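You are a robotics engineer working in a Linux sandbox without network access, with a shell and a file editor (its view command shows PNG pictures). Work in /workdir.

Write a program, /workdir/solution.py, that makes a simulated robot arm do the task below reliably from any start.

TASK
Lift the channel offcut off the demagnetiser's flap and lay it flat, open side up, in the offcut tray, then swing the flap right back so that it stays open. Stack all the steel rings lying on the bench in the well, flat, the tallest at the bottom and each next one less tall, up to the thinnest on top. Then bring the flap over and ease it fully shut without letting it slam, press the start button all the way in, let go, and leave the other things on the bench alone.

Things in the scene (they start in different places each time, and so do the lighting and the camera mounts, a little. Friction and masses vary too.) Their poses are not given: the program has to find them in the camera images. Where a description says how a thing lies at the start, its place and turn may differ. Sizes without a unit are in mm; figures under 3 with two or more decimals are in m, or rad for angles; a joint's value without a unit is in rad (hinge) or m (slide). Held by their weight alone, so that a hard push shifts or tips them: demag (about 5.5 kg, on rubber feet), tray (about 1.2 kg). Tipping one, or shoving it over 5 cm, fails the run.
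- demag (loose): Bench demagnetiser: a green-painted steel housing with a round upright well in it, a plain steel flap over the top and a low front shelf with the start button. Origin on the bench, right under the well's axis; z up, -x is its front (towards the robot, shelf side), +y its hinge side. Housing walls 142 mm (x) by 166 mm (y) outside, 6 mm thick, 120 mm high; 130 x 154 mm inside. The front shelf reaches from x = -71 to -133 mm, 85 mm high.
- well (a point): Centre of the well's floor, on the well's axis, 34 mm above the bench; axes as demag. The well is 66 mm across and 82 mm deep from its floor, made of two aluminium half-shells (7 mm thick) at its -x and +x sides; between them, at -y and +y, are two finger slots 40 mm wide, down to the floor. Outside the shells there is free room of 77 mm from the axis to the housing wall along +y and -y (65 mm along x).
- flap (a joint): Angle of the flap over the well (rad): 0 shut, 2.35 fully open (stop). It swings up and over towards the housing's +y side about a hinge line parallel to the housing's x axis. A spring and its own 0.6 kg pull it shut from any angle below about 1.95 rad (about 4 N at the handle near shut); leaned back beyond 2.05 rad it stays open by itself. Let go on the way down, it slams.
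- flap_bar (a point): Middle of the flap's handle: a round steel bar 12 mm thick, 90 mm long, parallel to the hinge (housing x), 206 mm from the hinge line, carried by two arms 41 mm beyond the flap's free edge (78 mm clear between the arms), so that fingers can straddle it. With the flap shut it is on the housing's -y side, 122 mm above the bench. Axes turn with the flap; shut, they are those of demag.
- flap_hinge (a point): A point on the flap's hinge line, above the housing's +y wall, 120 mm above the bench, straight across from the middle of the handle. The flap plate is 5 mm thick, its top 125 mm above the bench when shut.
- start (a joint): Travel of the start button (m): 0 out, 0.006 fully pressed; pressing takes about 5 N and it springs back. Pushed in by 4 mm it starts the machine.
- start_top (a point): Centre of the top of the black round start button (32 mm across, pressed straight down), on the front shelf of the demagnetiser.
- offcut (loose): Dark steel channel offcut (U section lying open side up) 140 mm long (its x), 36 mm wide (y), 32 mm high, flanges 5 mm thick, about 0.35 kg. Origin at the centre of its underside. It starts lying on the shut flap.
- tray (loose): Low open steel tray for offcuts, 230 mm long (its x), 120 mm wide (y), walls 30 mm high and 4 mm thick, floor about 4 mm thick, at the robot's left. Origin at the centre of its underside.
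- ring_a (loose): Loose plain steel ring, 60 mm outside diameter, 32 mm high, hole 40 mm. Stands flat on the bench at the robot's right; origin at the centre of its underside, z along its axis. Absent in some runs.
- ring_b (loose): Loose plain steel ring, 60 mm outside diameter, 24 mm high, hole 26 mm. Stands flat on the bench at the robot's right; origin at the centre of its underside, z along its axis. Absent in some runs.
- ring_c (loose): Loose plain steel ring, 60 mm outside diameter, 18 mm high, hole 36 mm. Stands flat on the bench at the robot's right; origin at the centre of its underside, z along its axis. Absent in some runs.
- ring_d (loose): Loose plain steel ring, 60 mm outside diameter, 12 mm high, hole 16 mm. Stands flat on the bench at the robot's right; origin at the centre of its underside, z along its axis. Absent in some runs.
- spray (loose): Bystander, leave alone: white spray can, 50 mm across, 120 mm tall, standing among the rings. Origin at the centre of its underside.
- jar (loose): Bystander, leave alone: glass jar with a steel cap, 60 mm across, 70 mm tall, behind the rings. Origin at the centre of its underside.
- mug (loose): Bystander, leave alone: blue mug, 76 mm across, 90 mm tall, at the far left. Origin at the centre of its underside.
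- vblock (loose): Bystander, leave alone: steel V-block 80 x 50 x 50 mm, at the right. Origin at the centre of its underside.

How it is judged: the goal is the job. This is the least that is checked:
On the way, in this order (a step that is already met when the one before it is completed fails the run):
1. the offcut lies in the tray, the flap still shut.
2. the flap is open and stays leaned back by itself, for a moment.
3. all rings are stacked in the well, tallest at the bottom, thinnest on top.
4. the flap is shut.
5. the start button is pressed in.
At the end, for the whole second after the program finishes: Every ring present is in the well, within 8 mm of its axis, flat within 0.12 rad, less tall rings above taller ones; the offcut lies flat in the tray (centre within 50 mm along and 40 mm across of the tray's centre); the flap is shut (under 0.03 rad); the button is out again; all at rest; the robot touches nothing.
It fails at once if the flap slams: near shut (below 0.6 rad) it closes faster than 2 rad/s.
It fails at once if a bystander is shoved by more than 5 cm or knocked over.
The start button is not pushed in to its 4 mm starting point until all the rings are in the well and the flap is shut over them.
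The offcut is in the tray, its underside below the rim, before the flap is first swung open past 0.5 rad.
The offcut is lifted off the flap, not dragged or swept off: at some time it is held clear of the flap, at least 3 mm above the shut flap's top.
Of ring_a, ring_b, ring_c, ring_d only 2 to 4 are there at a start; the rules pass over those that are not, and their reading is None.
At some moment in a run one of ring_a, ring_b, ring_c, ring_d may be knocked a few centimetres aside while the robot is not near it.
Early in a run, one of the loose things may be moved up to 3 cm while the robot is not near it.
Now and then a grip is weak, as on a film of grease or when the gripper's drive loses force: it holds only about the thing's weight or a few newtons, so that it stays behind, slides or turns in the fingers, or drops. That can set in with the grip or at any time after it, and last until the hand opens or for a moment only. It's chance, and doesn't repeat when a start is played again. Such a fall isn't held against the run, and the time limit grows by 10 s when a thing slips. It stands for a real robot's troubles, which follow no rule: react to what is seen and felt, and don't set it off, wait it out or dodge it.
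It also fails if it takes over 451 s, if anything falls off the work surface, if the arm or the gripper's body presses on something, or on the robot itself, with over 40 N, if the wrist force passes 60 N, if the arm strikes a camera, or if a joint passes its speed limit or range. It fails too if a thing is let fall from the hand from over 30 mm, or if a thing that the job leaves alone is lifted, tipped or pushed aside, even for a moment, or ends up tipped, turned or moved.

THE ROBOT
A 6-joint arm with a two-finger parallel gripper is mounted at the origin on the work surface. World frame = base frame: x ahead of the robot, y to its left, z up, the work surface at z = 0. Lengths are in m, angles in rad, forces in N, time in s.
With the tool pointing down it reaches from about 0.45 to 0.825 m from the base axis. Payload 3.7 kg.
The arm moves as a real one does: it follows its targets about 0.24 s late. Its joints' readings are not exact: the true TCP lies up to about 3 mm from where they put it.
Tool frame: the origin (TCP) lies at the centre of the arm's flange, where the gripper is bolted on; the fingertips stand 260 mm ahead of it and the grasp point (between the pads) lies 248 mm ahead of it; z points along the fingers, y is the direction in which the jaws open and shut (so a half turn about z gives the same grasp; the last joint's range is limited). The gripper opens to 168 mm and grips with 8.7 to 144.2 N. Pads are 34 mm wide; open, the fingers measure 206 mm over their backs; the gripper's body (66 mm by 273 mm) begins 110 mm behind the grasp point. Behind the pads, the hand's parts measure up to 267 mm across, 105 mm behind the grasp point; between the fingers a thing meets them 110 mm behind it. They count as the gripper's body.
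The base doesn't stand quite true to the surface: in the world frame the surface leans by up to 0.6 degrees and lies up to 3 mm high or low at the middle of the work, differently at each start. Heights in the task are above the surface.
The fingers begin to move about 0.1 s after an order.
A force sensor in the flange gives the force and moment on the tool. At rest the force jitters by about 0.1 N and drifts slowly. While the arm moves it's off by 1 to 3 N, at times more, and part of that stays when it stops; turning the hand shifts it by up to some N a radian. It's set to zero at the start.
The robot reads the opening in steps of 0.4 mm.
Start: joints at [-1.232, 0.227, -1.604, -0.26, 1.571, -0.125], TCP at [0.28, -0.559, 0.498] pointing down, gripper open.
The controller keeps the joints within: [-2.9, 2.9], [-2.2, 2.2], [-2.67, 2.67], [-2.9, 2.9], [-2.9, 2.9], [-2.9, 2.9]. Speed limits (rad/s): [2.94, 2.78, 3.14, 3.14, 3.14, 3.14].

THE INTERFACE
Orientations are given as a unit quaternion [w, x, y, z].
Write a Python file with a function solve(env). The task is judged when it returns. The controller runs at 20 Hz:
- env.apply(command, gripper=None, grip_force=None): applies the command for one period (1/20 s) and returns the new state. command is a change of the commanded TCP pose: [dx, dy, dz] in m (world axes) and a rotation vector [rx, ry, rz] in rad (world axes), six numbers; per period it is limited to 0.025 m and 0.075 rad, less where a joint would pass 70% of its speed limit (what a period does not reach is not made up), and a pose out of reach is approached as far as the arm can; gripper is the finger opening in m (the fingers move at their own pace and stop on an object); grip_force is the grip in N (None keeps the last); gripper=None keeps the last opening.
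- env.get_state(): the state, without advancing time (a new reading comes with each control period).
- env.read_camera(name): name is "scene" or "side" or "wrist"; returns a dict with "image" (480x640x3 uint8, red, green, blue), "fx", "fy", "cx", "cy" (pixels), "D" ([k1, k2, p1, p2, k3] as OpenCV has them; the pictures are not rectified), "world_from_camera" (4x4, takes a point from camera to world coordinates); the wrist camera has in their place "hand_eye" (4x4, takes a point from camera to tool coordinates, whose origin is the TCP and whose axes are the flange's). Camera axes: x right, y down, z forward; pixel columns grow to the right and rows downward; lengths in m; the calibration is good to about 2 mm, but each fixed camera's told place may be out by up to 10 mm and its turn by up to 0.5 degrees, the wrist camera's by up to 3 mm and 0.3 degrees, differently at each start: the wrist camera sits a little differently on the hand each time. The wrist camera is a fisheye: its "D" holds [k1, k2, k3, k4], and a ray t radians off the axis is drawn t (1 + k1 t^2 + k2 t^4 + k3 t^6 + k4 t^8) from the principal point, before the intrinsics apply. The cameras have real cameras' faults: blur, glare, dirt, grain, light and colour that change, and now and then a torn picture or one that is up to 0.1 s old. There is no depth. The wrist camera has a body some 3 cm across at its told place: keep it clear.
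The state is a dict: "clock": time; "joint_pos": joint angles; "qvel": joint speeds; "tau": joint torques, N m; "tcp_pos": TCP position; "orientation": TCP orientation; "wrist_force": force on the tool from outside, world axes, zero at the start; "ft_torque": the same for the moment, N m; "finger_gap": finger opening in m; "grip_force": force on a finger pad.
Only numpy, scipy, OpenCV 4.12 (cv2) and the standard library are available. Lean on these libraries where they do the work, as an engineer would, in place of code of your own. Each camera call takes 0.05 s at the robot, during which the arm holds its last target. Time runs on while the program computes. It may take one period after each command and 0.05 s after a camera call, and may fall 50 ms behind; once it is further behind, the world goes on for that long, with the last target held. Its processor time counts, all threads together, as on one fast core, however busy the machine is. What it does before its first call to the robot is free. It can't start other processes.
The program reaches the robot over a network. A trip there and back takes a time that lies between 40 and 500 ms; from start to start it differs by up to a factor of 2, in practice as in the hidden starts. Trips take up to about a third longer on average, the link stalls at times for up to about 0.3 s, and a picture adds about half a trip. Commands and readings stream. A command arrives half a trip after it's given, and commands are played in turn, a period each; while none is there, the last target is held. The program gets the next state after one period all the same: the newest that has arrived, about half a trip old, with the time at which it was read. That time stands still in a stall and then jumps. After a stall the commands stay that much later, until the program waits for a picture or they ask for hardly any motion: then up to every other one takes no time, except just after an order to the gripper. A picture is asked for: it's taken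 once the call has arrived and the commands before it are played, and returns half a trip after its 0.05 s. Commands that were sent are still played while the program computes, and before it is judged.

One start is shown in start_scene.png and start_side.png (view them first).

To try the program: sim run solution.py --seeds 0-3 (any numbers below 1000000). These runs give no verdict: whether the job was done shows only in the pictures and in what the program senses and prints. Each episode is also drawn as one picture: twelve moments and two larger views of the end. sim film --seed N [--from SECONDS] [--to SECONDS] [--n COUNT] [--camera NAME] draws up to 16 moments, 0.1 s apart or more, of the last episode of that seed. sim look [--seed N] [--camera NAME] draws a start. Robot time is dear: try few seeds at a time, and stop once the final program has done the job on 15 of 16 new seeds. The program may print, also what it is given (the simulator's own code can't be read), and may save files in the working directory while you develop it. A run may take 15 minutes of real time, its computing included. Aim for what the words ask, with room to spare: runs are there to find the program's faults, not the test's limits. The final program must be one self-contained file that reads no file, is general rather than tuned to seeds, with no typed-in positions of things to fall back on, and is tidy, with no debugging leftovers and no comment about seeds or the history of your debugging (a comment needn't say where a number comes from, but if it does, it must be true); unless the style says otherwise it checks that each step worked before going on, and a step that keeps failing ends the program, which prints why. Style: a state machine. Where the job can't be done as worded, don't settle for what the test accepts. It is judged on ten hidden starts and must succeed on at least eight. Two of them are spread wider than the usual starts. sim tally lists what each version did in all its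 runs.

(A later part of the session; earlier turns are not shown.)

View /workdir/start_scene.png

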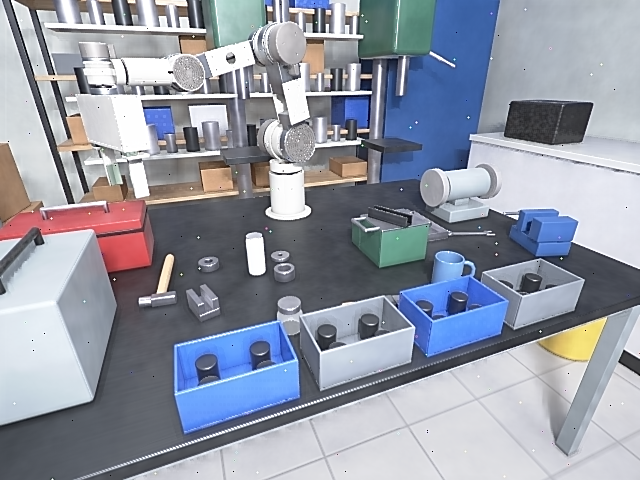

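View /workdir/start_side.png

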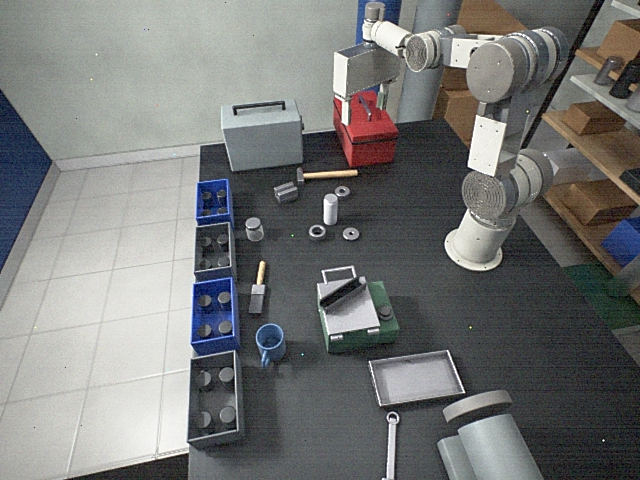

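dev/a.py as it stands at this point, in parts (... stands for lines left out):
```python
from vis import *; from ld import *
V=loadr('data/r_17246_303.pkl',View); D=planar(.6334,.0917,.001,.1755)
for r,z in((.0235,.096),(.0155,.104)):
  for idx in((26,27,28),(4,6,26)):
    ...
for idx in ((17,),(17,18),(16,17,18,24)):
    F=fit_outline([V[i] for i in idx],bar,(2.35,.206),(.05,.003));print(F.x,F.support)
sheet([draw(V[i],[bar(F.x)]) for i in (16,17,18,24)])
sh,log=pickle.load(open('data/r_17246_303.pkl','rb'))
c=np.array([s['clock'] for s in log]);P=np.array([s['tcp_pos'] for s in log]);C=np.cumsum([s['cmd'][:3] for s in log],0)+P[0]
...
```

```bash
cd /workdir; cat > solution.py <<'E'
"""Loads the bench demagnetiser with its rings and starts it.

Everything is found with the wrist camera: outlines of the things are first
searched for in pictures redrawn from above, then fitted to the edges in the
pictures themselves. The job is the state machine in class Job.
Lengths are in m, angles in rad, forces in N.
"""
from collections import Counter
from enum import Enum, auto

import cv2
import numpy as np
from scipy.optimize import least_squares
from scipy.spatial.transform import Rotation

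cv2.setNumThreads(1)

# ---------------------------------------------------------------- dimensions
TIP = 0.260                    # flange to fingertips
FINGER = 0.019                 # thickness of a finger with its pad
PAD_HALF = 0.017
BODY_HALF = (0.033, 0.1365)    # gripper body, along tool x and y
BODY_ABOVE_TIP = 0.122

FLAP_TOP = 0.125
HINGE_Y, HINGE_Z = 0.083, 0.120
BAR_RADIUS = 0.206             # hinge line to the handle's axis
FLAP_STOP = 2.35
RIM_Z = 0.120
SHELL_TOP = 0.116
WELL_FLOOR = 0.034
BEZEL_RADIUS, BEZEL_TOP = 0.0235, 0.095    # the collar round the button, measured in pictures
BUTTON_TOP, BUTTON_TRAVEL = 0.105, 0.006

OFFCUT_WIDTH, OFFCUT_HEIGHT = 0.036, 0.032
TRAY_RIM, TRAY_FLOOR = 0.030, 0.004
SPRAY, JAR = (0.025, 0.120), (0.030, 0.070)    # radius, height
RING_RADIUS = 0.030
RING_HEIGHT = {"ring_a": 0.032, "ring_b": 0.024, "ring_c": 0.018, "ring_d": 0.012}
RING_HOLE = {"ring_a": 0.020, "ring_b": 0.013, "ring_c": 0.018, "ring_d": 0.008}    # radius

# ---------------------------------------------------------------- choices
GRIP = 16.0                    # low enough for a held thing to slide before the wrist is overloaded
OFFCUT_GRASP = 0.014           # fingertips above the underside of the thing gripped
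RING_GRASP = {"ring_a": 0.012, "ring_b": 0.008, "ring_c": 0.005, "ring_d": 0.004}
RING_OPENING = 0.080
CARRY_Z = 0.145                # underside of a carried ring: above the spray can and the housing
TRIES = 4                      # setbacks of one kind that end the program


# ---------------------------------------------------------------- geometry
def frame(pos=(0, 0, 0), rotvec=(0, 0, 0)):
    T = np.eye(4)
    T[:3, :3] = cv2.Rodrigues(np.asarray(rotvec, float))[0]
    T[:3, 3] = pos
    return T


def planar(x, y, z, yaw=0.0):
    return frame((x, y, z), (0, 0, yaw))


def shifted(pose, by):
    return frame(by) @ pose


def transform(T, points):
    return np.asarray(points, float) @ T[:3, :3].T + T[:3, 3]


def local(T, points):
    return (np.asarray(points, float) - T[:3, 3]) @ T[:3, :3]


def yaw_of(T):
    return np.arctan2(T[1, 0], T[0, 0])


def nearest_half_turn(yaw, wanted):
    """The one of yaw + k pi that is closest to wanted."""
    return wanted + (yaw - wanted + np.pi / 2) % np.pi - np.pi / 2


def box_distance(points, half):
    """Distance in plan from points to a rectangle about the origin, negative inside."""
    beyond = np.abs(points[..., :2]) - half
    return np.linalg.norm(np.maximum(beyond, 0), axis=-1) + np.minimum(beyond.max(-1), 0)


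# An outline is an array (n, 2, 3) of short edge pieces. Seen from above, a
# piece has the face it bounds on its left.
def line(a, b, step=0.004):
    n = max(1, round(np.linalg.norm(np.subtract(b, a)) / step))
    points = np.linspace(a, b, n + 1)
    return np.stack([points[:-1], points[1:]], 1)


def polygon(corners, step=0.004):
    corners = [(x, y, 0.0) for x, y in corners]
    return np.concatenate([line(a, b, step) for a, b in zip(corners, corners[1:] + corners[:1])])


def rectangle(x0, x1, y0, y1):
    return polygon([(x0, y0), (x1, y0), (x1, y1), (x0, y1)])


def circle(radius, n=48):
    a = np.linspace(0, 2 * np.pi, n + 1)
    points = radius * np.c_[np.cos(a), np.sin(a), np.zeros(n + 1)]
    return np.stack([points[:-1], points[1:]], 1)


def grown(outline, by):
    """The outline pushed outwards: blur makes a bright face look a little larger or smaller."""
    outward = np.cross(outline[:, 1] - outline[:, 0], (0, 0, 1.0))
    return outline + by * (outward / np.linalg.norm(outward, axis=1, keepdims=True))[:, None]


def finger_outline(gap):
    """The fingers' backs and tips on the camera's side, in tool coordinates."""
    back = gap / 2 + FINGER
    one = np.concatenate([line((PAD_HALF, back, TIP - 0.050), (PAD_HALF, back, TIP - 0.006)),
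                          line((PAD_HALF, back - 0.002, TIP), (PAD_HALF, back - 0.009, TIP), 0.001)])
    return np.concatenate([one, one * (1, -1, 1)])


def shell_outline():
    """Top of the well's +x half-shell, which is made of four flat staves."""
    angles = np.linspace(-0.92, 0.92, 5)
    to_corner = 1 / np.cos((angles[1] - angles[0]) / 2)
    return polygon([(r * to_corner * np.cos(a), r * to_corner * np.sin(a))
                    for r, side in ((0.040, angles), (0.033, angles[::-1])) for a in side], 0.003)


# Outlines of the things, each in a frame that lies in its top face.
PLATE = rectangle(-0.071, 0.071, -0.083, 0.082)
HANDLE = np.concatenate([rectangle(-0.045, 0.045, -0.129, -0.117), rectangle(-0.048, -0.040, -0.117, -0.085),
                         rectangle(0.040, 0.048, -0.117, -0.085)])
FRONT_SHELL = shell_outline()
SHELLS = np.concatenate([FRONT_SHELL, FRONT_SHELL * (-1, -1, 1)])
TRAY = rectangle(-0.115, 0.115, -0.060, 0.060)
OFFCUT_HALF = np.concatenate([line((-0.068, -0.018, 0), (0.068, -0.018, 0)),
                              line((0.070, -0.010, -0.027), (0.070, 0.010, -0.027), 0.002)])
OFFCUT = np.concatenate([OFFCUT_HALF, OFFCUT_HALF * (-1, -1, 1)])
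RING_EDGE = circle(RING_RADIUS)
HOLE_EDGE = {name: circle(radius, 32)[:, ::-1] for name, radius in RING_HOLE.items()}
RING = {name: np.concatenate([RING_EDGE, hole]) for name, hole in HOLE_EDGE.items()}


# ---------------------------------------------------------------- pictures
class View:
    """A wrist camera picture and the pose of the flange when it was taken."""

    def __init__(self, shot, tool, gap, hand_eye):
        self.tool, self.gap, self.hand_eye = tool, gap, hand_eye
        self.focal = np.array([shot["fx"], shot["fy"]])
        self.centre = np.array([shot["cx"], shot["cy"]])
        self.distortion = np.asarray(shot["D"], float)
        grey = cv2.cvtColor(shot["image"], cv2.COLOR_RGB2GRAY).astype(np.float32)
        self.grey = cv2.GaussianBlur(grey, (0, 0), 0.6)
        self.free = self.free_of_hand()

    @property
    def position(self):
        return (self.tool @ self.hand_eye)[:3, 3]

    def project(self, points, hand_eye=None):
        q = local(self.tool @ (self.hand_eye if hand_eye is None else hand_eye), points)
        r = np.hypot(q[..., 0], q[..., 1]) + 1e-12
        t = np.arctan2(r, q[..., 2])
        bent = t * np.polyval([*self.distortion[::-1], 1.0], t * t)
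        return q[..., :2] * (bent / r)[..., None] * self.focal + self.centre

    def free_of_hand(self):
        """Mask of the pixels that show neither the hand nor the lens's dark rim."""
        def pixels(points):
            return np.round(self.project(transform(self.tool, points))).astype(np.int32)

        height, width = self.grey.shape
        hand = np.zeros((height, width), np.uint8)
        body = TIP - BODY_ABOVE_TIP
        edge = pixels(np.linspace((BODY_HALF[0], -0.6, body), (BODY_HALF[0], 0.6, body), 120))
        cv2.fillPoly(hand, [np.vstack([edge, [(width, height), (0, height)]])], 1)
        finger, carriage = (PAD_HALF, FINGER, TIP), (0.030, 0.052, body + 0.007)
        for half, thickness, end in (finger, carriage):
            for side in (-1, 1):
                box = [(x, side * (self.gap / 2 + y), z)
                       for x in (-half, half) for y in (0.0, thickness) for z in (body, end)]
                cv2.fillConvexPoly(hand, cv2.convexHull(pixels(box)), 1)
        lens = cv2.circle(np.zeros_like(hand), tuple(np.round(self.centre).astype(int)), 270, 1, -1)
        return lens * (1 - cv2.dilate(hand, np.ones((5, 5), np.uint8)))

    @staticmethod
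    def sample(image, uv):
        uv = uv.astype(np.float32)
        return cv2.remap(image, uv[..., 0], uv[..., 1], cv2.INTER_LINEAR)

    def find_edges(self, pieces, reach, signed, masked):
        """Looks up to reach pixels across each projected piece for an edge.

        Returns the pixel found, the direction searched, a weight from 0 to 1 and
        whether the piece is in sight. If signed, the bounded face must be the brighter."""
        middle, along = pieces.mean(1), pieces[:, 1] - pieces[:, 0]
        along = along / (np.linalg.norm(along, axis=1, keepdims=True) + 1e-9)
        inward = np.c_[along[:, 1], -along[:, 0]]
        offsets = np.arange(-reach - 1, reach + 1.01, 0.25)
        rays = middle[:, None] + offsets[:, None] * inward[:, None]
        profile = np.mean([self.sample(self.grey, rays + s * along[:, None]) for s in (-0.8, 0, 0.8)], 0)
        slope, offsets = profile[:, 6:] - profile[:, :-6], offsets[3:-3]
        slope = slope if signed else np.abs(slope)
        peaks = (slope[:, 1:-1] >= slope[:, :-2]) & (slope[:, 1:-1] > slope[:, 2:])
        merit = peaks * slope[:, 1:-1] * np.exp(-0.5 * (offsets[1:-1] / reach) ** 2)
        rows, best = np.arange(len(pieces)), merit.argmax(1) + 1
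        before, peak, after = (slope[rows, best + i] for i in (-1, 0, 1))
        shift = np.clip(0.5 * (before - after) / np.minimum(before - 2 * peak + after, -1e-6), -1, 1)
        found = middle + (offsets[best] + 0.25 * shift)[:, None] * inward
        contrast = peak / (profile[rows, best + 3] + 15.0)
        weight = np.clip((contrast - 0.04) / 0.16, 0, 1) * (merit.max(1) > 0)
        seen = self.sample(self.free, middle[None])[0] > 0 if masked else np.ones(len(pieces), bool)
        return found, inward, weight * seen, seen


def fit_parts(parts, start, sigma, reaches):
    """Fits parameters so that projected outlines fall on edges in the pictures.

    parts lists (view, function from parameters to pieces in pixels, signed, masked);
    sigma says how far each parameter may be from start. Returns the parameters
    and their support: the share of the pieces in sight that lie on an edge."""
    start, sigma = np.asarray(start, float), np.asarray(sigma, float)
    z = np.zeros(len(start))

    def misses(z):
        middle = np.concatenate([part[1](start + z * sigma).mean(1) for part in parts])
        return ((middle - found) * normal).sum(1)

    def residuals(step):
        e, soft = miss + jacobian @ step, 0.25 * reach
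        return np.r_[np.sign(e) * soft * np.sqrt(weight * np.log1p((e / soft) ** 2)), z + step]

    for reach in reaches:
        edges = [view.find_edges(pixels(start + z * sigma), reach, signed, masked)
                 for view, pixels, signed, masked in parts]
        found, normal, weight, seen = (np.concatenate(column) for column in zip(*edges))
        miss = misses(z)
        jacobian = np.stack([(misses(z + 0.01 * unit) - miss) / 0.01 for unit in np.eye(len(z))], 1)
        z = z + least_squares(residuals, np.zeros(len(z)), method="lm", xtol=1e-3, ftol=1e-4).x
    support = (weight * (np.abs(misses(z)) < 0.8)).sum() / max(seen.sum(), 0.3 * len(seen))
    return start + z * sigma, support


def fit_outline(views, outline, pose, sigma, signed=False, reaches=(3, 2, 1.5)):
    """Refines pose, that of the outline's frame; returns it and its support.

    sigma holds the leeway along and about the frame's own x, y and z."""
    sigma = np.r_[sigma, 0.0004]
    free = np.flatnonzero(sigma)

    def expand(x):
        full = np.zeros(7)
        full[free] = x
        return pose @ frame(full[:3], full[3:6]), full[6]

    def model(x):
        moved, growth = expand(x)
        return transform(moved, grown(outline, growth))

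    parts = [(view, lambda x, view=view: view.project(model(x)), signed, True) for view in views]
    x, support = fit_parts(parts, np.zeros(len(free)), sigma[free], reaches)
    return expand(x)[0], support


class Plan:
    """Views redrawn from above on a level plane, and the edges they have in common there."""

    def __init__(self, views, z, centre, half, cell=0.002):
        self.cell = cell
        xs, ys = (c + np.arange(-h, h, cell) for c, h in zip(centre[:2], np.broadcast_to(half, 2)))
        self.points = np.stack([*np.meshgrid(xs, ys, indexing="ij"), np.full((len(xs), len(ys)), z)], -1)
        self.signed = np.zeros((len(xs), len(ys)), np.complex64)
        self.unsigned = np.zeros_like(self.signed)
        self.shade = np.zeros(self.signed.shape, np.float32)
        cover = np.zeros_like(self.shade)
        for view in views:
            uv, eye = view.project(self.points), view.position
            slant = np.linalg.norm(self.points[..., :2] - eye[:2], axis=-1) / (eye[2] - z)
            weight = np.clip((1.1 - slant) / 0.6, 0, 1) * (view.sample(view.free, uv) > 0)
            shade = np.log(cv2.GaussianBlur(view.sample(view.grey, uv), (0, 0), 0.0015 / cell) + 15.0)
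            slope = cv2.Sobel(shade, cv2.CV_32F, 0, 1) + 1j * cv2.Sobel(shade, cv2.CV_32F, 1, 0)
            size = np.abs(slope) + 1e-6
            strength = weight * size ** 2 / (size ** 2 + (280 * cell) ** 2)
            self.signed += strength * slope / size
            self.unsigned += strength * (slope / size) ** 2
            self.shade += weight * shade
            cover += weight
        self.signed /= np.maximum(cover, 0.5)
        self.unsigned /= np.maximum(cover, 0.5)
        self.shade /= np.maximum(cover, 1e-3)
        self.shade[cover < 1e-3] = np.median(self.shade)

    def match(self, outline, yaw=0.0, signed=False):
        """For each cell, how well the outline put there agrees with the edges (-1 to 1)."""
        pieces = transform(planar(0, 0, 0, yaw), outline)
        along = pieces[:, 1] - pieces[:, 0]
        inward = 1j * np.exp(1j * np.arctan2(along[:, 1], along[:, 0]))
        cells = np.round(pieces.mean(1)[:, :2] / self.cell).astype(int)
        half = np.abs(cells).max(0)
        kernel = np.zeros(2 * half + 1, np.complex64)
        np.add.at(kernel, tuple((cells + half).T), (inward if signed else inward ** 2) / len(cells))
        field = self.signed if signed else self.unsigned
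        return sum(cv2.filter2D(part(field).copy(), -1, part(kernel).copy(), borderType=cv2.BORDER_CONSTANT)
                   for part in (np.real, np.imag))

    def match_ring(self, name):
        return np.minimum(self.match(RING_EDGE, signed=True), self.match(HOLE_EDGE[name], signed=True))

    def match_offcut(self, yaw):
        """The offcut's edges, and a channel that is darker than what lies beside it."""
        n = int(0.075 / self.cell)
        grid = np.stack([*np.mgrid[-n:n + 1, -n:n + 1], np.zeros((2 * n + 1, 2 * n + 1))], -1) * self.cell
        along, across, _ = np.abs(np.moveaxis(local(planar(0, 0, 0, yaw), grid), -1, 0))
        inside, beside = (along < 0.066) & (across < 0.014), (along < 0.05) & (np.abs(across - 0.027) < 0.005)
        darkness = cv2.filter2D(self.shade, -1, (beside / beside.sum() - inside / inside.sum()).astype(np.float32))
        return 0.5 * np.tanh(darkness / 0.7) + 0.5 * self.match(OFFCUT, yaw)

    def near(self, centre, radius):
        return np.linalg.norm(self.points[..., :2] - centre[:2], axis=-1) < radius

    def best(self, score_at, yaws=(0.0,)):
        """The highest score in the maps score_at(yaw), and the pose that has it."""
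        found = []
        for yaw in yaws:
            score = score_at(yaw)
            cell = np.unravel_index(score.argmax(), score.shape)
            found.append((score[cell], *self.points[cell], yaw))
        score, *pose = max(found)
        return score, planar(*pose)


# ---------------------------------------------------------------- finding the things
# Each returns the pose of the thing's top face, or None.
ALL_TURNS = np.arange(-np.pi / 2, np.pi / 2, 0.035)


def find_flap(views, z, centre, half, yaws):
    plan = Plan(views, z, centre, half, 0.003)
    score, pose = plan.best(lambda yaw: plan.match(np.concatenate([PLATE, HANDLE]), yaw), yaws)
    return pose if score > 0.25 else None


def find_tray(views, z, centre, half, yaws):
    plan = Plan(views, z, centre, half, 0.003)
    score, pose = plan.best(lambda yaw: plan.match(TRAY, yaw), yaws)
    if score < 0.25:
        return None
    return fit_outline(views, TRAY, pose, (0.004, 0.004, 0, 0, 0, 0.03))[0]


def find_offcut(views, z, centre, radius, where=None):
    """The offcut lying on a surface at height z; also returns its score."""
    plan = Plan(views, z + OFFCUT_HEIGHT - 0.005, centre, radius + 0.08)
    allowed = plan.near(centre, radius) & (True if where is None else where(plan.points))
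    score, pose = plan.best(lambda yaw: plan.match_offcut(yaw) * allowed, ALL_TURNS)
    pose, support = fit_outline(views, OFFCUT, shifted(pose, (0, 0, 0.005)), (0.004, 0.004, 0, 0, 0, 0.05))
    trace("offcut", score, support, pose[:3, 3])
    return (pose if score > 0.2 and support > 0.3 else None), score


def find_ring(views, name, top, radius, height_leeway=0.0007):
    """The named ring within radius of where its top is thought to be."""
    plan = Plan(views, top[2], top, radius + 0.04, 0.0015)
    score, pose = plan.best(lambda _: plan.match_ring(name) * plan.near(top, radius))
    pose, support = fit_outline(views, RING[name], pose, (0.003, 0.003, height_leeway, 0, 0, 0), True, (2, 2, 1.5))
    trace("ring", name, score, support, pose[:3, 3] - top)
    return pose if score > 0.25 and support > 0.45 else None


def find_rings(views, bench, centre, half, names):
    """Those of the named rings that stand on the bench, as a dict from name to pose."""
    plans = {name: Plan(views, bench + RING_HEIGHT[name], centre, half) for name in RING}
    grid = plans["ring_a"]
    scores = np.max([plan.match_ring(name) for name, plan in plans.items()], 0)
    scores *= grid.near(np.zeros(2), 0.86)
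    guesses = []
    for spot in range(7):
        score, pose = grid.best(lambda _: scores)
        if score < 0.35:
            break
        scores[grid.near(pose[:3, 3], 0.045)] = 0
        fits = []
        for name in RING:
            plan = plans[name]
            start = plan.best(lambda _: plan.match_ring(name) * plan.near(pose[:3, 3], 0.012))[1]
            top, support = fit_outline(views, RING[name], start, (0.003, 0.003, 0.0015, 0, 0, 0), True, (2, 2, 1.5))
            off_height = top[2, 3] - start[2, 3]
            fits.append((support - (off_height / 0.018) ** 2, name, top))
        merit, name, top = max(fits, key=lambda fit: fit[0])
        trace("spot", round(score, 2), [(n, round(m, 2), round(1000 * (t[2, 3] - bench), 1)) for m, n, t in fits], top[:3, 3])
        if merit > 0.45 and name in names:
            guesses.append((merit, name, top))
    return {name: top for _, name, top in sorted(guesses, key=lambda guess: guess[0])}


def find_bystanders(views, bench, centre, half):
    """The spray can and the jar, as (position of the top, radius)."""
    found = []
    for radius, height in (SPRAY, JAR):
        plan = Plan(views, bench + height, centre, half)
        score, pose = plan.best(lambda _: plan.match(circle(radius), signed=True))
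        trace("bystander", score, pose[:3, 3])
        if score > 0.3:
            found.append((pose[:3, 3], radius))
    return found


def calibrate(flap_views, finger_views, flap):
    """Fits the camera's place on the hand and the shut flap's pose together.

    Views with the hand turned show the camera's offset from the flange's axis,
    and the fingers show its distance from the fingertips."""
    told = flap_views[0].hand_eye

    def hand_eye(x):
        return frame(x[7:10]) @ told @ frame(rotvec=x[10:13])

    def plate(x):
        return transform(flap @ frame(x[:3], x[3:6]), grown(PLATE, x[6]))

    def fingers(view):
        return transform(view.tool, finger_outline(view.gap))

    parts = [(v, lambda x, v=v: v.project(plate(x), hand_eye(x)), False, True) for v in flap_views]
    parts += [(v, lambda x, v=v: v.project(fingers(v), hand_eye(x)), False, False) for v in finger_views]
    sigma = [0.01, 0.01, 0.005, 0.005, 0.005, 0.1, 0.0005, 0.002, 0.002, 0.002, 0.003, 0.003, 0.003]
    x, support = fit_parts(parts, np.zeros(13), sigma, (5, 3, 2, 1.5))
    trace("calibration", 1000 * x, support)
    return hand_eye(x), flap @ planar(*x[:3], x[5]), support


# ---------------------------------------------------------------- the arm
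PERIOD = 0.05
DOWN = np.array([0.0, 0.0, -1.0])


class Setback(Exception):
    """A step did not work. resume is the state to go on from, None for the same one."""

    def __init__(self, why, resume=None):
        super().__init__(why)
        self.resume = resume


def hand_pose(tip, yaw, roll=0.0):
    """Pose of the fingertips, pointing down; roll points them towards the +y side of yaw."""
    return planar(*tip, yaw) @ frame(rotvec=(np.pi + roll, 0, 0))


def eased(duration):
    """Fractions up to 1, one for each period, with a smooth start and stop."""
    u = np.linspace(0, 1, int(duration / PERIOD) + 3)[1:]
    return u * u * (3 - 2 * u)


class Arm:
    """Moves the frame between the fingertips, and takes the wrist camera's pictures."""

    def __init__(self, env):
        self.env = env
        self.state = env.get_state()
        self.target = self.pose
        self.hand_eye = None

    @property
    def flange(self):
        turn = Rotation.from_quat(self.state["orientation"], scalar_first=True)
        return frame(self.state["tcp_pos"], turn.as_rotvec())

    @property
    def pose(self):
        return self.flange @ frame((0, 0, TIP))

    @property
    def gap(self):
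        return self.state["finger_gap"]

    @property
    def force(self):
        return np.array(self.state["wrist_force"])

    def step(self, pose=None, gap=None, grip=None):
        pose = self.target if pose is None else pose
        shift = transform(pose, (0, 0, -TIP)) - transform(self.target, (0, 0, -TIP))
        turn = Rotation.from_matrix(pose[:3, :3] @ self.target[:3, :3].T).as_rotvec()
        self.state = self.env.apply(np.r_[shift, turn], gripper=gap, grip_force=grip)
        self.target = pose

    def settle(self, tolerance=0.0004):
        """Waits until the arm has caught up with its target; False if it does not."""
        marks = [(0, 0, 0), (0.1, 0, -TIP)]
        deadline = self.state["clock"] + 2.5
        while self.state["clock"] < deadline:
            if np.abs(transform(self.pose, marks) - transform(self.target, marks)).max() < tolerance:
                return True
            self.step()
        return False

    def glide(self, goal, speed=0.35, limit=None):
        """Sends a straight move. Breaks off, returning False, if the force changes by limit."""
        start, tare = self.target, self.force
        shift = goal[:3, 3] - start[:3, 3]
        turn = Rotation.from_matrix(start[:3, :3].T @ goal[:3, :3]).as_rotvec()
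        distance, angle = np.linalg.norm(shift), np.linalg.norm(turn)
        duration = max(1.5 * distance / speed, np.sqrt(4 * distance), 1.5 * angle / 1.2, 1.1 * np.sqrt(angle))
        for u in eased(duration):
            self.step(shifted(start, u * shift) @ frame(rotvec=u * turn))
            if limit and np.linalg.norm(self.force - tare) > limit:
                return False
        return True

    def move(self, goal, speed=0.35, tolerance=0.0004):
        """A straight move through free space, to rest at the goal."""
        for _ in range(3):
            self.glide(goal, speed)
            if self.settle(tolerance):
                return
            self.target = self.pose
        raise Setback("the arm cannot reach its goal")

    def rise_to(self, z, speed=0.2):
        if self.target[2, 3] < z:
            self.glide(shifted(self.target, (0, 0, z - self.target[2, 3])), speed)

    def mean_force(self):
        readings = []
        for _ in range(4):
            self.step()
            readings.append(self.force)
        return np.mean(readings, 0)

    def creep(self, z, lead, limit, tare):
        """Sinks until the force is limit away from tare (True) or the fingertips are at z (False).

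        The arm is stiff and its readings come late, so the target never runs
        more than lead ahead of the last reading: that bounds the overshoot."""
        start = self.target
        distance, sent = start[2, 3] - z, 0.0
        for _ in range(int((2.5 * distance / lead + 3.0) / PERIOD)):
            done = start[2, 3] - self.pose[2, 3]
            if np.linalg.norm(self.force - tare) > limit:
                self.glide(shifted(start, done * DOWN), 0.05)
                return True
            if done > distance - 0.3 * lead:
                break
            sent = max(sent, min(sent + 2 * lead * PERIOD, done + lead, distance))
            self.step(shifted(start, sent * DOWN))
        return False

    def jaws(self, gap, wait=True):
        """Opens or closes the fingers, and waits until they are at gap or have stopped on something."""
        before = last = self.gap
        since, deadline = self.state["clock"], self.state["clock"] + 3.0
        self.step(gap=gap, grip=GRIP)
        while wait and self.state["clock"] < deadline and abs(self.gap - gap) > 0.001:
            self.step()
            if abs(self.gap - last) > 0.0005 or abs(self.gap - before) < 0.002:
                since, last = self.state["clock"], self.gap
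            elif self.state["clock"] - since > 0.35:
                break

    def look(self):
        shot = self.env.read_camera("wrist")
        self.state = self.env.get_state()
        if self.hand_eye is None:
            self.hand_eye = np.array(shot["hand_eye"])
        return View(shot, self.flange, self.gap, self.hand_eye)

    def look_from(self, pose, speed=0.35):
        self.move(pose, speed)
        return self.look()


# ---------------------------------------------------------------- planning
def handle_pose(demag, angle, depth):
    """Hand pose with the flap's handle depth inside the fingers, at that angle of the flap.

    The hand leans so that one finger is under the handle and carries it without
    being squeezed; the handle is then free to slide in and out along the pad."""
    bar = demag @ frame((0, HINGE_Y, HINGE_Z), (-angle, 0, 0)) @ frame((0, -BAR_RADIUS, 0.002))
    roll = np.interp(angle, (0.6, FLAP_STOP), (0.62, -0.25))
    return hand_pose(bar[:3, 3], yaw_of(demag), roll) @ frame((0, 0, depth))


def roll_clear_of_flap(tip_z):
    """The least lean that keeps the gripper's body off the open flap, fingertips at tip_z in the well."""
    roll = np.linspace(0, 0.12, 25)
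    y = BODY_HALF[1] * np.cos(roll) - BODY_ABOVE_TIP * np.sin(roll)
    z = tip_z + (BODY_HALF[1] + RING_RADIUS) * np.sin(roll) + BODY_ABOVE_TIP * np.cos(roll)
    room = z - HINGE_Z - (y - HINGE_Y) * np.tan(np.pi - FLAP_STOP)
    return roll[np.argmax(room > 0.012)]


def grasp_yaw(views, centre, discs, demag):
    """The turn of the hand over a ring that leaves the fingers and the body the most room.

    discs are the known round things as (position of the top, radius). Edges in
    the pictures stand for all the other things."""
    plan = Plan(views, centre[2], centre, 0.17, 0.003)
    clutter = np.abs(plan.unsigned) * ~plan.near(centre, RING_RADIUS + 0.008)
    housing = transform(demag @ planar(0, 0, RIM_Z), rectangle(-0.133, 0.071, -0.083, 0.083)[:, 0])
    fingers = np.array([PAD_HALF, RING_OPENING / 2 + FINGER])

    def cost(yaw):
        hand = planar(*centre, yaw)
        cells = local(hand, plan.points)
        total = 0.05 * abs(yaw - yaw_of(demag))
        total += 3 * clutter[box_distance(cells, fingers) < 0.01].mean()
        total += clutter[box_distance(cells, BODY_HALF) < 0.01].mean()
        for tops, radius in [*discs, (housing, 0.0)]:
            tall = np.max(tops[..., 2]) > demag[2, 3] + 0.1
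            room = box_distance(local(hand, tops), BODY_HALF if tall else fingers).min() - radius
            total += np.exp(-max(room, -0.02) / 0.008) - min(room, 0) * 100
        return total

    return min(yaw_of(demag) + np.linspace(-np.pi / 2, np.pi / 2, 31), key=cost)


def waypoint(start, goal, discs):
    """A point in plan to carry a ring through so that it passes over none of the discs, or None."""
    start, goal = start[:2], goal[:2]
    aside = np.array([goal[1] - start[1], start[0] - goal[0]]) / np.linalg.norm(goal - start)

    def cost(via):
        route = np.vstack([np.linspace(start, via, 20), np.linspace(via, goal, 20)])
        total = np.linalg.norm(via - start) + np.linalg.norm(goal - via)
        total += 20 * max(0, abs(np.linalg.norm(via) - 0.62) - 0.18)
        for top, radius in discs:
            room = np.linalg.norm(route - top[:2], axis=1).min() - radius - RING_RADIUS
            total += (5 + 100 * top[2]) * max(0, 0.02 - room)
        return total

    via = min((start + along * (goal - start) + off * aside
               for along in (0.15, 0.3, 0.5, 0.7) for off in np.linspace(-0.15, 0.15, 11)), key=cost)
    return via if cost(via) < cost((start + goal) / 2) - 0.03 else None


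# ---------------------------------------------------------------- the job
class State(Enum):
    FIND_MACHINE = auto()
    CALIBRATE = auto()
    FIND_OFFCUT = auto()
    GRASP_OFFCUT = auto()
    PLACE_OFFCUT = auto()
    CHECK_OFFCUT = auto()
    OPEN_FLAP = auto()
    MEASURE_WELL = auto()
    FIND_RINGS = auto()
    GRASP_RING = auto()
    CARRY_RING = auto()
    INSERT_RING = auto()
    SET_RING_DOWN = auto()
    CHECK_STACK = auto()
    CLOSE_FLAP = auto()
    FIND_BUTTON = auto()
    PRESS_BUTTON = auto()
    DONE = auto()


class Job:
    """Each state is the method of its name, which returns the next state or raises Setback."""

    def __init__(self, env):
        self.arm = Arm(env)
        self.demag = None         # pose of its origin, on the bench
        self.tray = None          # pose of its rim
        self.offcut = None        # pose of its top
        self.button = None        # position of its top
        self.views = []           # the last survey
        self.bystanders = []
        self.rings = {}           # name to pose of the top, for those on the bench
        self.known = set()        # rings seen at any time
        self.stack = []           # rings in the well, from the bottom
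        self.ring = None          # the one being handled
        self.seated = False       # it was felt to stand on the stack

    def run(self):
        state, setbacks = State.FIND_MACHINE, Counter()
        while state is not State.DONE:
            trace(round(self.arm.state["clock"], 1), state.name)
            try:
                state = getattr(self, state.name.lower())()
            except Setback as setback:
                print(f"{state.name}: {setback}")
                kind = (state, self.ring, str(setback))
                setbacks[kind] += 1
                if setbacks[kind] >= TRIES:
                    print(f"Stopped: {state.name} keeps failing: {setback}")
                    return
                state = setback.resume or state
        print("Done:", ", ".join(self.stack), "stacked, flap shut, start button pressed")

    # ---- shared steps
    @property
    def bench(self):
        return self.demag[2, 3]

    def over_demag(self, x, y, z, turn=0.0, roll=0.0):
        return hand_pose(transform(self.demag, (x, y, z)), yaw_of(self.demag) + turn, roll)

    def over_tray(self, x, z):
        tip = transform(self.tray, (x, 0, 0))
        return hand_pose((*tip[:2], self.bench + z), yaw_of(self.tray))

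    def holds(self, width):
        return abs(self.arm.gap - width) < 0.008

    def fit_flap(self, views):
        """Updates the demagnetiser's pose from its flap; False unless the flap is seen to be shut."""
        flap = self.demag @ planar(0, 0, FLAP_TOP)
        found = find_flap(views, flap[2, 3], flap[:3, 3], 0.2, yaw_of(flap) + np.linspace(-0.35, 0.35, 21))
        if found is None:
            return False
        found, support = fit_outline(views, PLATE, found, (0.004, 0.004, 0.0007, 0.03, 0, 0.03))
        trace("flap", support, 1000 * local(flap, found[:3, 3]), found[2, 1])
        if support < 0.45 or abs(found[2, 1]) > 0.03:
            return False
        self.demag = planar(*found[:2, 3], found[2, 3] - FLAP_TOP, yaw_of(found))
        return True

    def fit_well(self, views, outline, sigma):
        """Updates the demagnetiser's pose from the tops of the well's shells; False if they are not seen."""
        top, support = fit_outline(views, outline, self.demag @ planar(0, 0, SHELL_TOP), sigma, True, (4, 2, 1.5))
        trace("well", support, 1000 * local(self.demag, top[:3, 3]), yaw_of(top) - yaw_of(self.demag))
        if support > 0.5:
            self.demag = top @ planar(0, 0, -SHELL_TOP)
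        return support > 0.5

    def look_into_well(self):
        self.arm.rise_to(self.bench + 0.15)
        return self.arm.look_from(self.over_demag(-0.05, 0, 0.15))

    def swing(self, start, stop, depth):
        """Takes the straddled handle from one angle to the other, or back if it meets resistance."""
        arm, tare, passed = self.arm, self.arm.force, []
        for angle in start + (stop - start) * eased(8.0):
            passed.append(handle_pose(self.demag, angle, depth(angle)))
            arm.step(passed[-1])
            if np.linalg.norm(arm.force - tare) > 32:
                for pose in reversed(passed):
                    arm.step(pose)
                break
        arm.settle(0.001)
        return angle == stop or np.isclose(angle, stop)

    def straddle(self, angle, opening, depth):
        arm = self.arm
        arm.jaws(opening, wait=False)
        arm.move(handle_pose(self.demag, angle, -0.03))
        arm.jaws(opening)
        arm.glide(handle_pose(self.demag, angle, -0.008), 0.08)
        if not arm.glide(handle_pose(self.demag, angle, depth), 0.025, limit=10):
            arm.glide(handle_pose(self.demag, angle, -0.03), 0.08)
            raise Setback("a finger met something on its way round the handle")
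        arm.jaws(0.016)

    def leave_handle(self, angle, opening):
        self.arm.jaws(opening)
        self.arm.glide(handle_pose(self.demag, angle, -0.035), 0.07)

    def ring_in_hand(self, view):
        """Pose of the held ring's top; raises Setback if it is gone or has moved in the fingers."""
        if not self.holds(2 * RING_RADIUS):
            raise Setback("the ring slipped out of the fingers", State.CHECK_STACK)
        proud = RING_HEIGHT[self.ring] - RING_GRASP[self.ring]
        gripped = view.tool @ frame((0, 0, TIP - proud), (np.pi, 0, 0))
        top, support = fit_outline([view], RING[self.ring], gripped, (0.002, 0.001, 0.003, 0, 0.1, 0), True)
        offset = local(gripped, top[:3, 3])
        lean = np.arccos(min(1.0, top[:3, 2] @ gripped[:3, 2]))
        trace("in hand", support, 1000 * offset, lean, self.arm.gap)
        if support < 0.3 or abs(offset[0]) > 0.003 or abs(offset[2]) > 0.004 or lean > 0.15:
            raise Setback("the ring has moved in the fingers", State.SET_RING_DOWN)
        return top

    def neighbours(self):
        return self.bystanders + [(top[:3, 3], RING_RADIUS) for name, top in self.rings.items() if name != self.ring]

    # ---- states
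    def find_machine(self):
        self.arm.rise_to(0.23)
        self.views = [self.arm.look_from(hand_pose((x, y, 0.28), 0.0)) for x, y in ((0.48, 0.03), (0.46, 0.32))]
        flap = find_flap(self.views, FLAP_TOP, (0.62, 0.12), (0.34, 0.38), np.arange(-1.0, 1.0, 0.035))
        self.tray = find_tray(self.views, TRAY_RIM, (0.55, 0.42), (0.34, 0.32), ALL_TURNS)
        if flap is None or self.tray is None:
            raise Setback("the demagnetiser or the tray is not to be seen")
        self.demag = flap @ planar(0, 0, -FLAP_TOP)
        return State.CALIBRATE

    def calibrate(self):
        views = [self.arm.look_from(self.over_demag(-0.04 * np.cos(turn), -0.04 * np.sin(turn), 0.2, turn))
                 for turn in (np.pi / 2, 0.0, -np.pi / 2)]
        flap = find_flap(views, FLAP_TOP, self.demag[:3, 3], 0.2, yaw_of(self.demag) + np.linspace(-0.35, 0.35, 21))
        if flap is None:
            raise Setback("the flap is not where it was seen", State.FIND_MACHINE)
        hand_eye, flap, support = calibrate(views, views + self.views, flap)
        if support < 0.55 or np.linalg.norm(hand_eye[:3, 3] - self.arm.hand_eye[:3, 3]) > 0.006:
            raise Setback("the views of the flap do not agree", State.FIND_MACHINE)
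        self.arm.hand_eye[:] = hand_eye
        self.demag = flap @ planar(0, 0, -FLAP_TOP)
        self.offcut, _ = find_offcut(views, flap[2, 3], flap[:3, 3], 0.07)
        return State.FIND_OFFCUT if self.offcut is None else State.GRASP_OFFCUT

    def find_offcut(self):
        arm = self.arm
        arm.rise_to(self.bench + 0.2)
        arm.jaws(0.13, wait=False)
        flap, tray = self.demag[:3, 3], self.tray[:3, 3]
        over_flap = arm.look_from(self.over_demag(-0.04, 0, 0.2))
        over_tray = arm.look_from(self.over_tray(-0.04, 0.2))
        between = arm.look_from(hand_pose((*(flap[:2] + tray[:2]) / 2 - (0.04, 0), self.bench + 0.2), 0.0))

        def on_bench(points):
            return ((box_distance(local(self.demag, points), (0.071, 0.083)) > 0.02)
                    & (box_distance(local(self.tray, points), (0.115, 0.060)) > 0.02))

        found = [find_offcut([over_flap], self.bench + FLAP_TOP, flap, 0.08),
                 find_offcut([over_tray], self.bench + TRAY_FLOOR, tray, 0.05),
                 find_offcut([over_flap, over_tray, between], self.bench, (flap + tray) / 2, 0.2, on_bench)]
        found = [pair for pair in found if pair[0] is not None]
        if not found:
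            raise Setback("the offcut is not to be seen")
        self.offcut = max(found, key=lambda pair: pair[1])[0]
        return State.GRASP_OFFCUT

    def grasp_offcut(self):
        arm = self.arm
        yaw = nearest_half_turn(yaw_of(self.offcut), -0.1)
        underside = self.offcut[2, 3] - OFFCUT_HEIGHT
        arm.jaws(0.064, wait=False)
        arm.glide(hand_pose((*self.offcut[:2, 3], self.bench + 0.185), yaw))
        view = arm.look_from(hand_pose((*self.offcut[:2, 3], underside + 0.055), yaw))
        offcut, _ = find_offcut([view], underside, self.offcut[:3, 3], 0.035)
        if offcut is None:
            raise Setback("the offcut is not where it was seen", State.FIND_OFFCUT)
        along, across, _ = local(self.offcut, offcut[:3, 3])
        if abs(across) > 0.004 or abs(along) > 0.025:
            self.offcut = offcut
            raise Setback("the offcut has been moved")
        # The near end is hidden from here, so the place along its length is the earlier one.
        grasp = hand_pose((*transform(self.offcut, (0, across, 0))[:2], underside + OFFCUT_GRASP),
                          nearest_half_turn(yaw_of(offcut), yaw))
        arm.jaws(0.064)
        if not arm.glide(grasp, 0.05, limit=10):
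            raise Setback("a finger met something on its way down", State.FIND_OFFCUT)
        arm.settle(0.001)
        arm.jaws(0.0)
        if abs(arm.gap - OFFCUT_WIDTH) > 0.002:
            arm.jaws(0.064)
            raise Setback("what the fingers closed on is not as wide as the upright offcut", State.FIND_OFFCUT)
        arm.rise_to(self.bench + FLAP_TOP + OFFCUT_GRASP + 0.035, 0.1)
        arm.settle(0.003)
        if not self.holds(OFFCUT_WIDTH):
            raise Setback("the offcut slipped out of the fingers", State.FIND_OFFCUT)
        return State.PLACE_OFFCUT

    def place_offcut(self):
        arm = self.arm
        height = arm.target[2, 3] - self.bench
        view = arm.look_from(self.over_tray(0, height), 0.25)
        if not self.holds(OFFCUT_WIDTH):
            raise Setback("the offcut slipped out of the fingers", State.FIND_OFFCUT)
        tray = find_tray([view], self.bench + TRAY_RIM, self.tray[:3, 3], 0.18,
                         yaw_of(self.tray) + np.linspace(-0.35, 0.35, 21))
        if tray is None:
            raise Setback("the tray is not to be seen")
        trace("tray", 1000 * local(self.tray, tray[:3, 3]))
        self.tray = tray
        rest = TRAY_FLOOR + OFFCUT_GRASP
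        arm.glide(self.over_tray(0, height))
        arm.glide(self.over_tray(0, rest + 0.025), 0.15)
        if arm.glide(self.over_tray(0, rest + 0.007), 0.03, limit=10):
            arm.settle(0.001)
            touched = arm.creep(self.bench + rest - 0.007, 0.002, 5, arm.mean_force())
            trace("offcut down", touched, arm.pose[2, 3] - self.bench - rest)
        arm.jaws(0.056)
        return State.CHECK_OFFCUT

    def check_offcut(self):
        self.arm.rise_to(self.bench + 0.18)
        self.arm.jaws(0.1, wait=False)
        view = self.arm.look_from(self.over_tray(-0.02, 0.18))
        offcut, _ = find_offcut([view], self.bench + TRAY_FLOOR, self.tray[:3, 3], 0.05)
        if offcut is None or box_distance(local(self.tray, offcut[:3, 3]), (0.035, 0.025)) > 0:
            raise Setback("the offcut is not lying in the middle of the tray", State.FIND_OFFCUT)
        return State.OPEN_FLAP

    def open_flap(self):
        arm = self.arm
        arm.rise_to(self.bench + 0.18)
        arm.jaws(0.1, wait=False)
        if not self.fit_flap([arm.look_from(self.over_demag(-0.05, 0, 0.18))]):
            raise Setback("the shut flap is not to be seen")
        self.straddle(0.0, 0.022, 0.019)
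        # Drawing back a little at first keeps the handle from wedging on the sloping pad.
        if not self.swing(0.0, FLAP_STOP - 0.01, lambda angle: np.interp(angle, (0, 0.35, 0.9), (0.019, 0.016, 0.020))):
            self.leave_handle(0.0, 0.022)
            raise Setback("the flap resists")
        self.leave_handle(FLAP_STOP, 0.028)
        arm.glide(self.over_demag(-0.03, 0.04, 0.30))
        return State.MEASURE_WELL

    def measure_well(self):
        self.arm.jaws(RING_OPENING, wait=False)
        view = self.look_into_well()
        if self.fit_well([view], SHELLS, (0.004, 0.004, 0.001, 0, 0, 0.01)):
            return State.FIND_RINGS
        raise Setback("the well is not open to view", State.OPEN_FLAP if self.fit_flap([view]) else None)

    def find_rings(self):
        arm, self.ring = self.arm, None
        arm.rise_to(self.bench + 0.15)
        arm.jaws(RING_OPENING, wait=False)
        nearest = min(-0.05, self.demag[1, 3] - 0.12)
        self.views = [arm.look_from(hand_pose((x, y, 0.22), 0.0)) for x, y in ((0.46, nearest), (0.55, -0.2), (0.44, -0.35))]
        region = (self.bench, (0.58, -0.2), (0.3, 0.4))
        self.rings = find_rings(self.views, *region, set(RING) - set(self.stack))
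        self.known |= set(self.rings)
        missing = self.known - set(self.rings) - set(self.stack)
        if missing or len(self.known) < 2:
            raise Setback(f"{', '.join(sorted(missing)) or 'a second ring'} is not to be seen on the bench")
        if not self.rings:
            return State.CLOSE_FLAP
        if self.stack and max(map(RING_HEIGHT.get, self.rings)) > RING_HEIGHT[self.stack[-1]]:
            raise Setback("a ring on the bench is taller than the top one in the well")
        self.bystanders = find_bystanders(self.views, *region)
        return State.GRASP_RING

    def grasp_ring(self):
        arm = self.arm
        name = self.ring = max(self.rings, key=RING_HEIGHT.get)
        top = self.rings[name][:3, 3]
        underside = top[2] - RING_HEIGHT[name]
        yaw = grasp_yaw(self.views, top, self.neighbours(), self.demag)
        arm.rise_to(self.bench + 0.15)
        arm.jaws(RING_OPENING, wait=False)
        arm.glide(hand_pose((*top[:2], self.bench + 0.15), yaw))
        arm.settle(0.01)
        found = find_ring([arm.look_from(hand_pose((*top[:2], underside + 0.055), yaw), 0.2)], name, top, 0.008)
        if found is None:
            raise Setback("the ring is not where it was seen", State.FIND_RINGS)
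        self.rings[name] = found
        top = found[:3, 3]
        grasp_z = top[2] - RING_HEIGHT[name] + RING_GRASP[name]
        clear_z = max(grasp_z, top[2] - RING_HEIGHT[name] + 0.0065)
        if not arm.glide(hand_pose((*top[:2], clear_z), yaw), 0.06, limit=10):
            raise Setback("a finger met something on its way down", State.FIND_RINGS)
        arm.settle()
        if grasp_z < clear_z and arm.creep(grasp_z, 0.0007, 5, arm.mean_force()):
            arm.move(shifted(arm.target, (0, 0, RING_GRASP[name])), 0.05)
        arm.jaws(0.0)
        if not self.holds(2 * RING_RADIUS):
            arm.jaws(RING_OPENING)
            raise Setback("the fingers did not close on the ring", State.FIND_RINGS)
        return State.CARRY_RING

    def carry_ring(self):
        arm = self.arm
        height = CARRY_Z + RING_GRASP[self.ring]
        lifted = shifted(arm.target, (0, 0, self.bench + height - arm.target[2, 3]))
        self.seated = False
        self.ring_in_hand(arm.look_from(lifted, 0.15))
        via = waypoint(lifted[:3, 3], self.demag[:3, 3], self.neighbours())
        if via is not None:
            arm.glide(hand_pose((*via, lifted[2, 3]), (yaw_of(lifted) + yaw_of(self.demag)) / 2), 0.25)
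        return State.INSERT_RING

    def insert_ring(self):
        arm, name = self.arm, self.ring
        grasp, floor = RING_GRASP[name], WELL_FLOOR + sum(map(RING_HEIGHT.get, self.stack))
        roll = roll_clear_of_flap(floor + grasp)
        arm.rise_to(self.bench + CARRY_Z + grasp)
        view = arm.look_from(self.over_demag(0, 0, CARRY_Z + grasp, roll=roll), 0.25)
        top = self.ring_in_hand(view)
        if not self.fit_well([view], FRONT_SHELL, (0.003, 0.003, 0, 0, 0, 0)):
            raise Setback("the well is not to be seen past the ring", State.SET_RING_DOWN)
        # Ring and fingers each have 3 mm of room, so the point between their middles goes on the axis.
        tips = transform(view.tool, (0, 0, TIP))
        x, y, _ = local(self.demag, transform(top, (0, 0, -RING_HEIGHT[name] / 2))) - local(self.demag, tips)
        tips_above_ring = grasp + RING_RADIUS * np.sin(roll)

        def lowered(underside):
            return self.over_demag(-x / 2, -y, underside + tips_above_ring, roll=roll)

        arm.move(lowered(SHELL_TOP + 0.005), 0.06)
        if arm.creep(lowered(SHELL_TOP - 0.006)[2, 3], 0.003, 6, arm.mean_force()):
            raise Setback("the ring caught on the top of the well")
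        free = arm.glide(lowered(floor + 0.004), 0.04, limit=12)
        arm.settle(0.0006)
        if not self.holds(2 * RING_RADIUS):
            arm.rise_to(self.bench + 0.15, 0.1)
            raise Setback("the ring slipped out of the fingers", State.CHECK_STACK)
        if not free and arm.pose[2, 3] > lowered(floor + 0.02)[2, 3]:
            raise Setback("the ring stuck on its way down the well")
        if free:
            touched = arm.creep(lowered(floor - 0.0025)[2, 3], 0.001, 5, arm.mean_force())
            self.seated = touched and self.holds(2 * RING_RADIUS)
        trace("seat", free, self.seated, 1000 * (arm.pose[2, 3] - lowered(floor)[2, 3]), roll)
        arm.jaws(0.072)
        arm.rise_to(self.bench + 0.15, 0.12)
        return State.CHECK_STACK

    def set_ring_down(self):
        """Puts a ring that sits badly in the fingers back where it was taken from."""
        arm, name = self.arm, self.ring
        top = self.rings[name][:3, 3]
        rest = top[2] - RING_HEIGHT[name] + RING_GRASP[name]
        yaw = grasp_yaw(self.views, top, self.neighbours(), self.demag)
        arm.rise_to(self.bench + CARRY_Z + RING_GRASP[name])
        arm.move(hand_pose((*top[:2], arm.target[2, 3]), yaw), 0.25, 0.002)
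        arm.move(hand_pose((*top[:2], rest + 0.03), yaw), 0.15, 0.001)
        if self.holds(2 * RING_RADIUS):
            arm.creep(rest + 0.003, 0.004, 6, arm.mean_force())
        arm.jaws(RING_OPENING)
        return State.GRASP_RING

    def check_stack(self):
        name = self.ring
        self.arm.jaws(RING_OPENING, wait=False)
        height = WELL_FLOOR + sum(map(RING_HEIGHT.get, self.stack + [name]))
        expected = transform(self.demag, (0, 0, height))
        top = find_ring([self.look_into_well()], name, expected, 0.007, 0.004)
        seen = top is not None and abs(top[2, 3] - expected[2]) < 0.005
        if not (seen or self.seated):
            raise Setback("the ring is not on the stack", State.FIND_RINGS)
        self.stack.append(name)
        del self.rings[name]
        return State.GRASP_RING if self.rings else State.FIND_RINGS

    def close_flap(self):
        arm = self.arm
        arm.rise_to(self.bench + 0.18)
        arm.glide(self.over_demag(0, 0, 0.31))
        self.straddle(FLAP_STOP, 0.028, 0.020)
        if not self.swing(FLAP_STOP, 0.0, lambda angle: np.interp(angle, (0, 0.35), (0.019, 0.021))):
            self.leave_handle(FLAP_STOP, 0.028)
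            arm.rise_to(self.bench + 0.31)
            raise Setback("the flap resists")
        self.leave_handle(0.0, 0.022)
        return State.FIND_BUTTON

    def find_button(self):
        arm = self.arm
        arm.jaws(0.1, wait=False)
        arm.rise_to(self.bench + 0.16)
        view = arm.look_from(self.over_demag(-0.1, 0, 0.16))
        if not self.fit_flap([view]):
            still_open = self.fit_well([view], SHELLS, (0.004, 0.004, 0, 0, 0, 0))
            raise Setback("the flap is not shut", State.CLOSE_FLAP if still_open else None)
        shelf = transform(self.demag, (-0.102, 0, BEZEL_TOP))
        plan = Plan([view], shelf[2], shelf, 0.11, 0.001)
        on_shelf = box_distance(local(self.demag, plan.points) - (-0.102, 0, 0), (0.012, 0.062)) < 0
        score, bezel = plan.best(lambda _: plan.match(circle(BEZEL_RADIUS)) * on_shelf)
        bezel, support = fit_outline([view], circle(BEZEL_RADIUS), bezel, (0.002, 0.002, 0, 0, 0, 0), reaches=(2, 1.5))
        trace("button", score, support, 1000 * local(self.demag, bezel[:3, 3]))
        if support < 0.35:
            raise Setback("the button is not to be seen")
        self.button = transform(bezel, (0, 0, BUTTON_TOP - BEZEL_TOP))
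        return State.PRESS_BUTTON

    def press_button(self):
        arm, top = self.arm, self.button[2]
        yaw = yaw_of(self.demag)
        arm.jaws(0.0, wait=False)
        arm.glide(hand_pose((*self.button[:2], self.bench + 0.15), yaw))
        arm.jaws(0.0)
        arm.move(hand_pose((*self.button[:2], top + 0.005), yaw), 0.08)
        tare = arm.mean_force()
        bottomed = arm.creep(top - BUTTON_TRAVEL - 0.005, 0.0005, 12, tare)
        trace("press", bottomed, arm.pose[2, 3] - self.bench)
        arm.move(hand_pose((*self.button[:2], self.bench + 0.16), yaw), 0.08, 0.002)
        return State.DONE


def trace(*items):
    print("  ", *[round(float(i), 3) if isinstance(i, (float, np.floating)) else i for i in items])


def solve(env):
    Job(env).run()
E
python3 - <<'E'
s=open('dev/rec.py').read()
s=s.replace("s.log=[]","s.log=[]; s.ta=s.tc=0")
s=s.replace("st=s.e.apply(c,gripper=gripper,grip_force=grip_force);","t=_tm.time(); st=s.e.apply(c,gripper=gripper,grip_force=grip_force); s.ta+=_tm.time()-t;")
s=s.replace("c=s.e.read_camera(n);","t=_tm.time(); c=s.e.read_camera(n); s.tc+=_tm.time()-t;")
s=s.replace("'cpu %.1f'%(_tm.process_time()-t)","'cpu %.1f wall apply %.0f cam %.0f (%d)'%(_tm.process_time()-t,e.ta,e.tc,len(e.shots))")
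open('dev/rec.py','w').write(s)
s=open('dev/ld.py').read()
s=s.replace("    return [View(c,tool_of(c['state']),c['state']['finger_gap'],he) for c in sh]","    return [mk(View,c,he) for c in sh]")
s=s.replace("[View(c,tool_of(c['state']),c['state']['finger_gap'],he) if c","[mk(View,c,he) if c")
s+='''
def mk(View,c,he):
    v=View(c,tool_of(c['state']),c['state']['finger_gap'],he); v.colour=c['image']; v.t=c['state']['clock']; return v
import sys; sys.path.insert(0,'/workdir')
'''
open('dev/ld.py','w').write(s)
E
cat > dev/a.py <<'E'
from ld import *; from solution import *
V=loadr('data/r_17246_303.pkl',View); D=planar(.6334,.0917,.001,.1755); tr=np.array([.517,.451,0])
t=time.time()
find_offcut(V[4:7],.126,D[:3,3],.07);find_offcut(V[7:8],.126,D[:3,3],.035);find_offcut(V[11:12],.126,D[:3,3],.07);find_offcut(V[10:11],.005,tr,.05)
find_offcut([V[10],V[11],V[3]],0,(tr+D[:3,3])/2,.2,lambda p:(box_distance(local(D,p),(.071,.083))>.02)&(box_distance(p-tr,(.115,.06))>.02))
print(time.time()-t)
print(find_tray([V[9]],.031,tr,.18,np.linspace(-.35,.35,21))[:3,3],find_tray(V[2:4],.031,(.55,.42),(.34,.32),ALL_TURNS)[:3,3]);print(time.time()-t)
reg=(.001,(.58,-.2),(.3,.4))
R=find_rings(V[:3],*reg,set(RING));B=find_bystanders(V[:3],*reg);print(time.time()-t)
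for n,T in R.items():
    print(n,grasp_yaw(V[:3],T[:3,3],B,D),waypoint(T[:3,3],D[:3,3],B),roll_clear_of_flap(.034+RING_GRASP[n]))
print(time.time()-t)
V=load('p1_1',View);R=find_rings(V[:3],*reg,set(RING));B=find_bystanders(V[:3],*reg)
E
python3 dev/a.py
```

```text
   offcut 0.804 0.742 [0.6359 0.086  0.158 ]
   offcut 0.748 0.809 [0.626 0.087 0.158]
   offcut 0.312 0.047 [0.6161 0.1566 0.158 ]
   offcut 0.828 0.84 [0.5179 0.4559 0.037 ]
   offcut 0.426 0.233 [0.6938 0.4294 0.032 ]
4.5435631275177
[0.5141 0.4495 0.031 ] [0.5157 0.4491 0.031 ]
5.303545951843262
   spot 0.93 [('ring_a', np.float64(0.89), np.float64(30.8)), ('ring_b', np.float64(0.4), np.float64(25.4)), ('ring_c', np.float64(0.47), np.float64(21.4)), ('ring_d', np.float64(0.25), np.float64(12.1))] [ 0.4243 -0.1148  0.0318]
   spot 0.78 [('ring_a', np.float64(0.0), np.float64(32.0)), ('ring_b', np.float64(0.23), np.float64(23.6)), ('ring_c', np.float64(0.32), np.float64(15.8)), ('ring_d', np.float64(0.77), np.float64(10.2))] [ 0.6411 -0.0894  0.0112]
   spot 0.43 [('ring_a', np.float64(0.25), np.float64(32.7)), ('ring_b', np.float64(0.21), np.float64(25.7)), ('ring_c', np.float64(0.18), np.float64(19.2)), ('ring_d', np.float64(0.13), np.float64(12.0))] [ 0.651  -0.4495  0.0337]
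   bystander 0.823 [ 0.55  -0.27   0.121]
   bystander 0.709 [ 0.734 -0.188  0.071]
6.8875412940979
ring_d -1.185856816555577 None 0.095
ring_a 1.6415765716752366 None 0.065
7.117933511734009
   spot 0.92 [('ring_a', np.float64(0.0), np.float64(32.0)), ('ring_b', np.float64(0.96), np.float64(23.5)), ('ring_c', np.float64(0.64), np.float64(17.4)), ('ring_d', np.float64(0.61), np.float64(12.2))] [ 0.4317 -0.2102  0.0245]
   spot 0.92 [('ring_a', np.float64(0.39), np.float64(31.0)), ('ring_b', np.float64(0.49), np.float64(23.1)), ('ring_c', np.float64(0.87), np.float64(16.3)), ('ring_d', np.float64(0.61), np.float64(12.6))] [ 0.5887 -0.047   0.0173]
   bystander 0.909 [ 0.466 -0.232  0.121]
   bystander 0.752 [ 0.448 -0.222  0.071]
```

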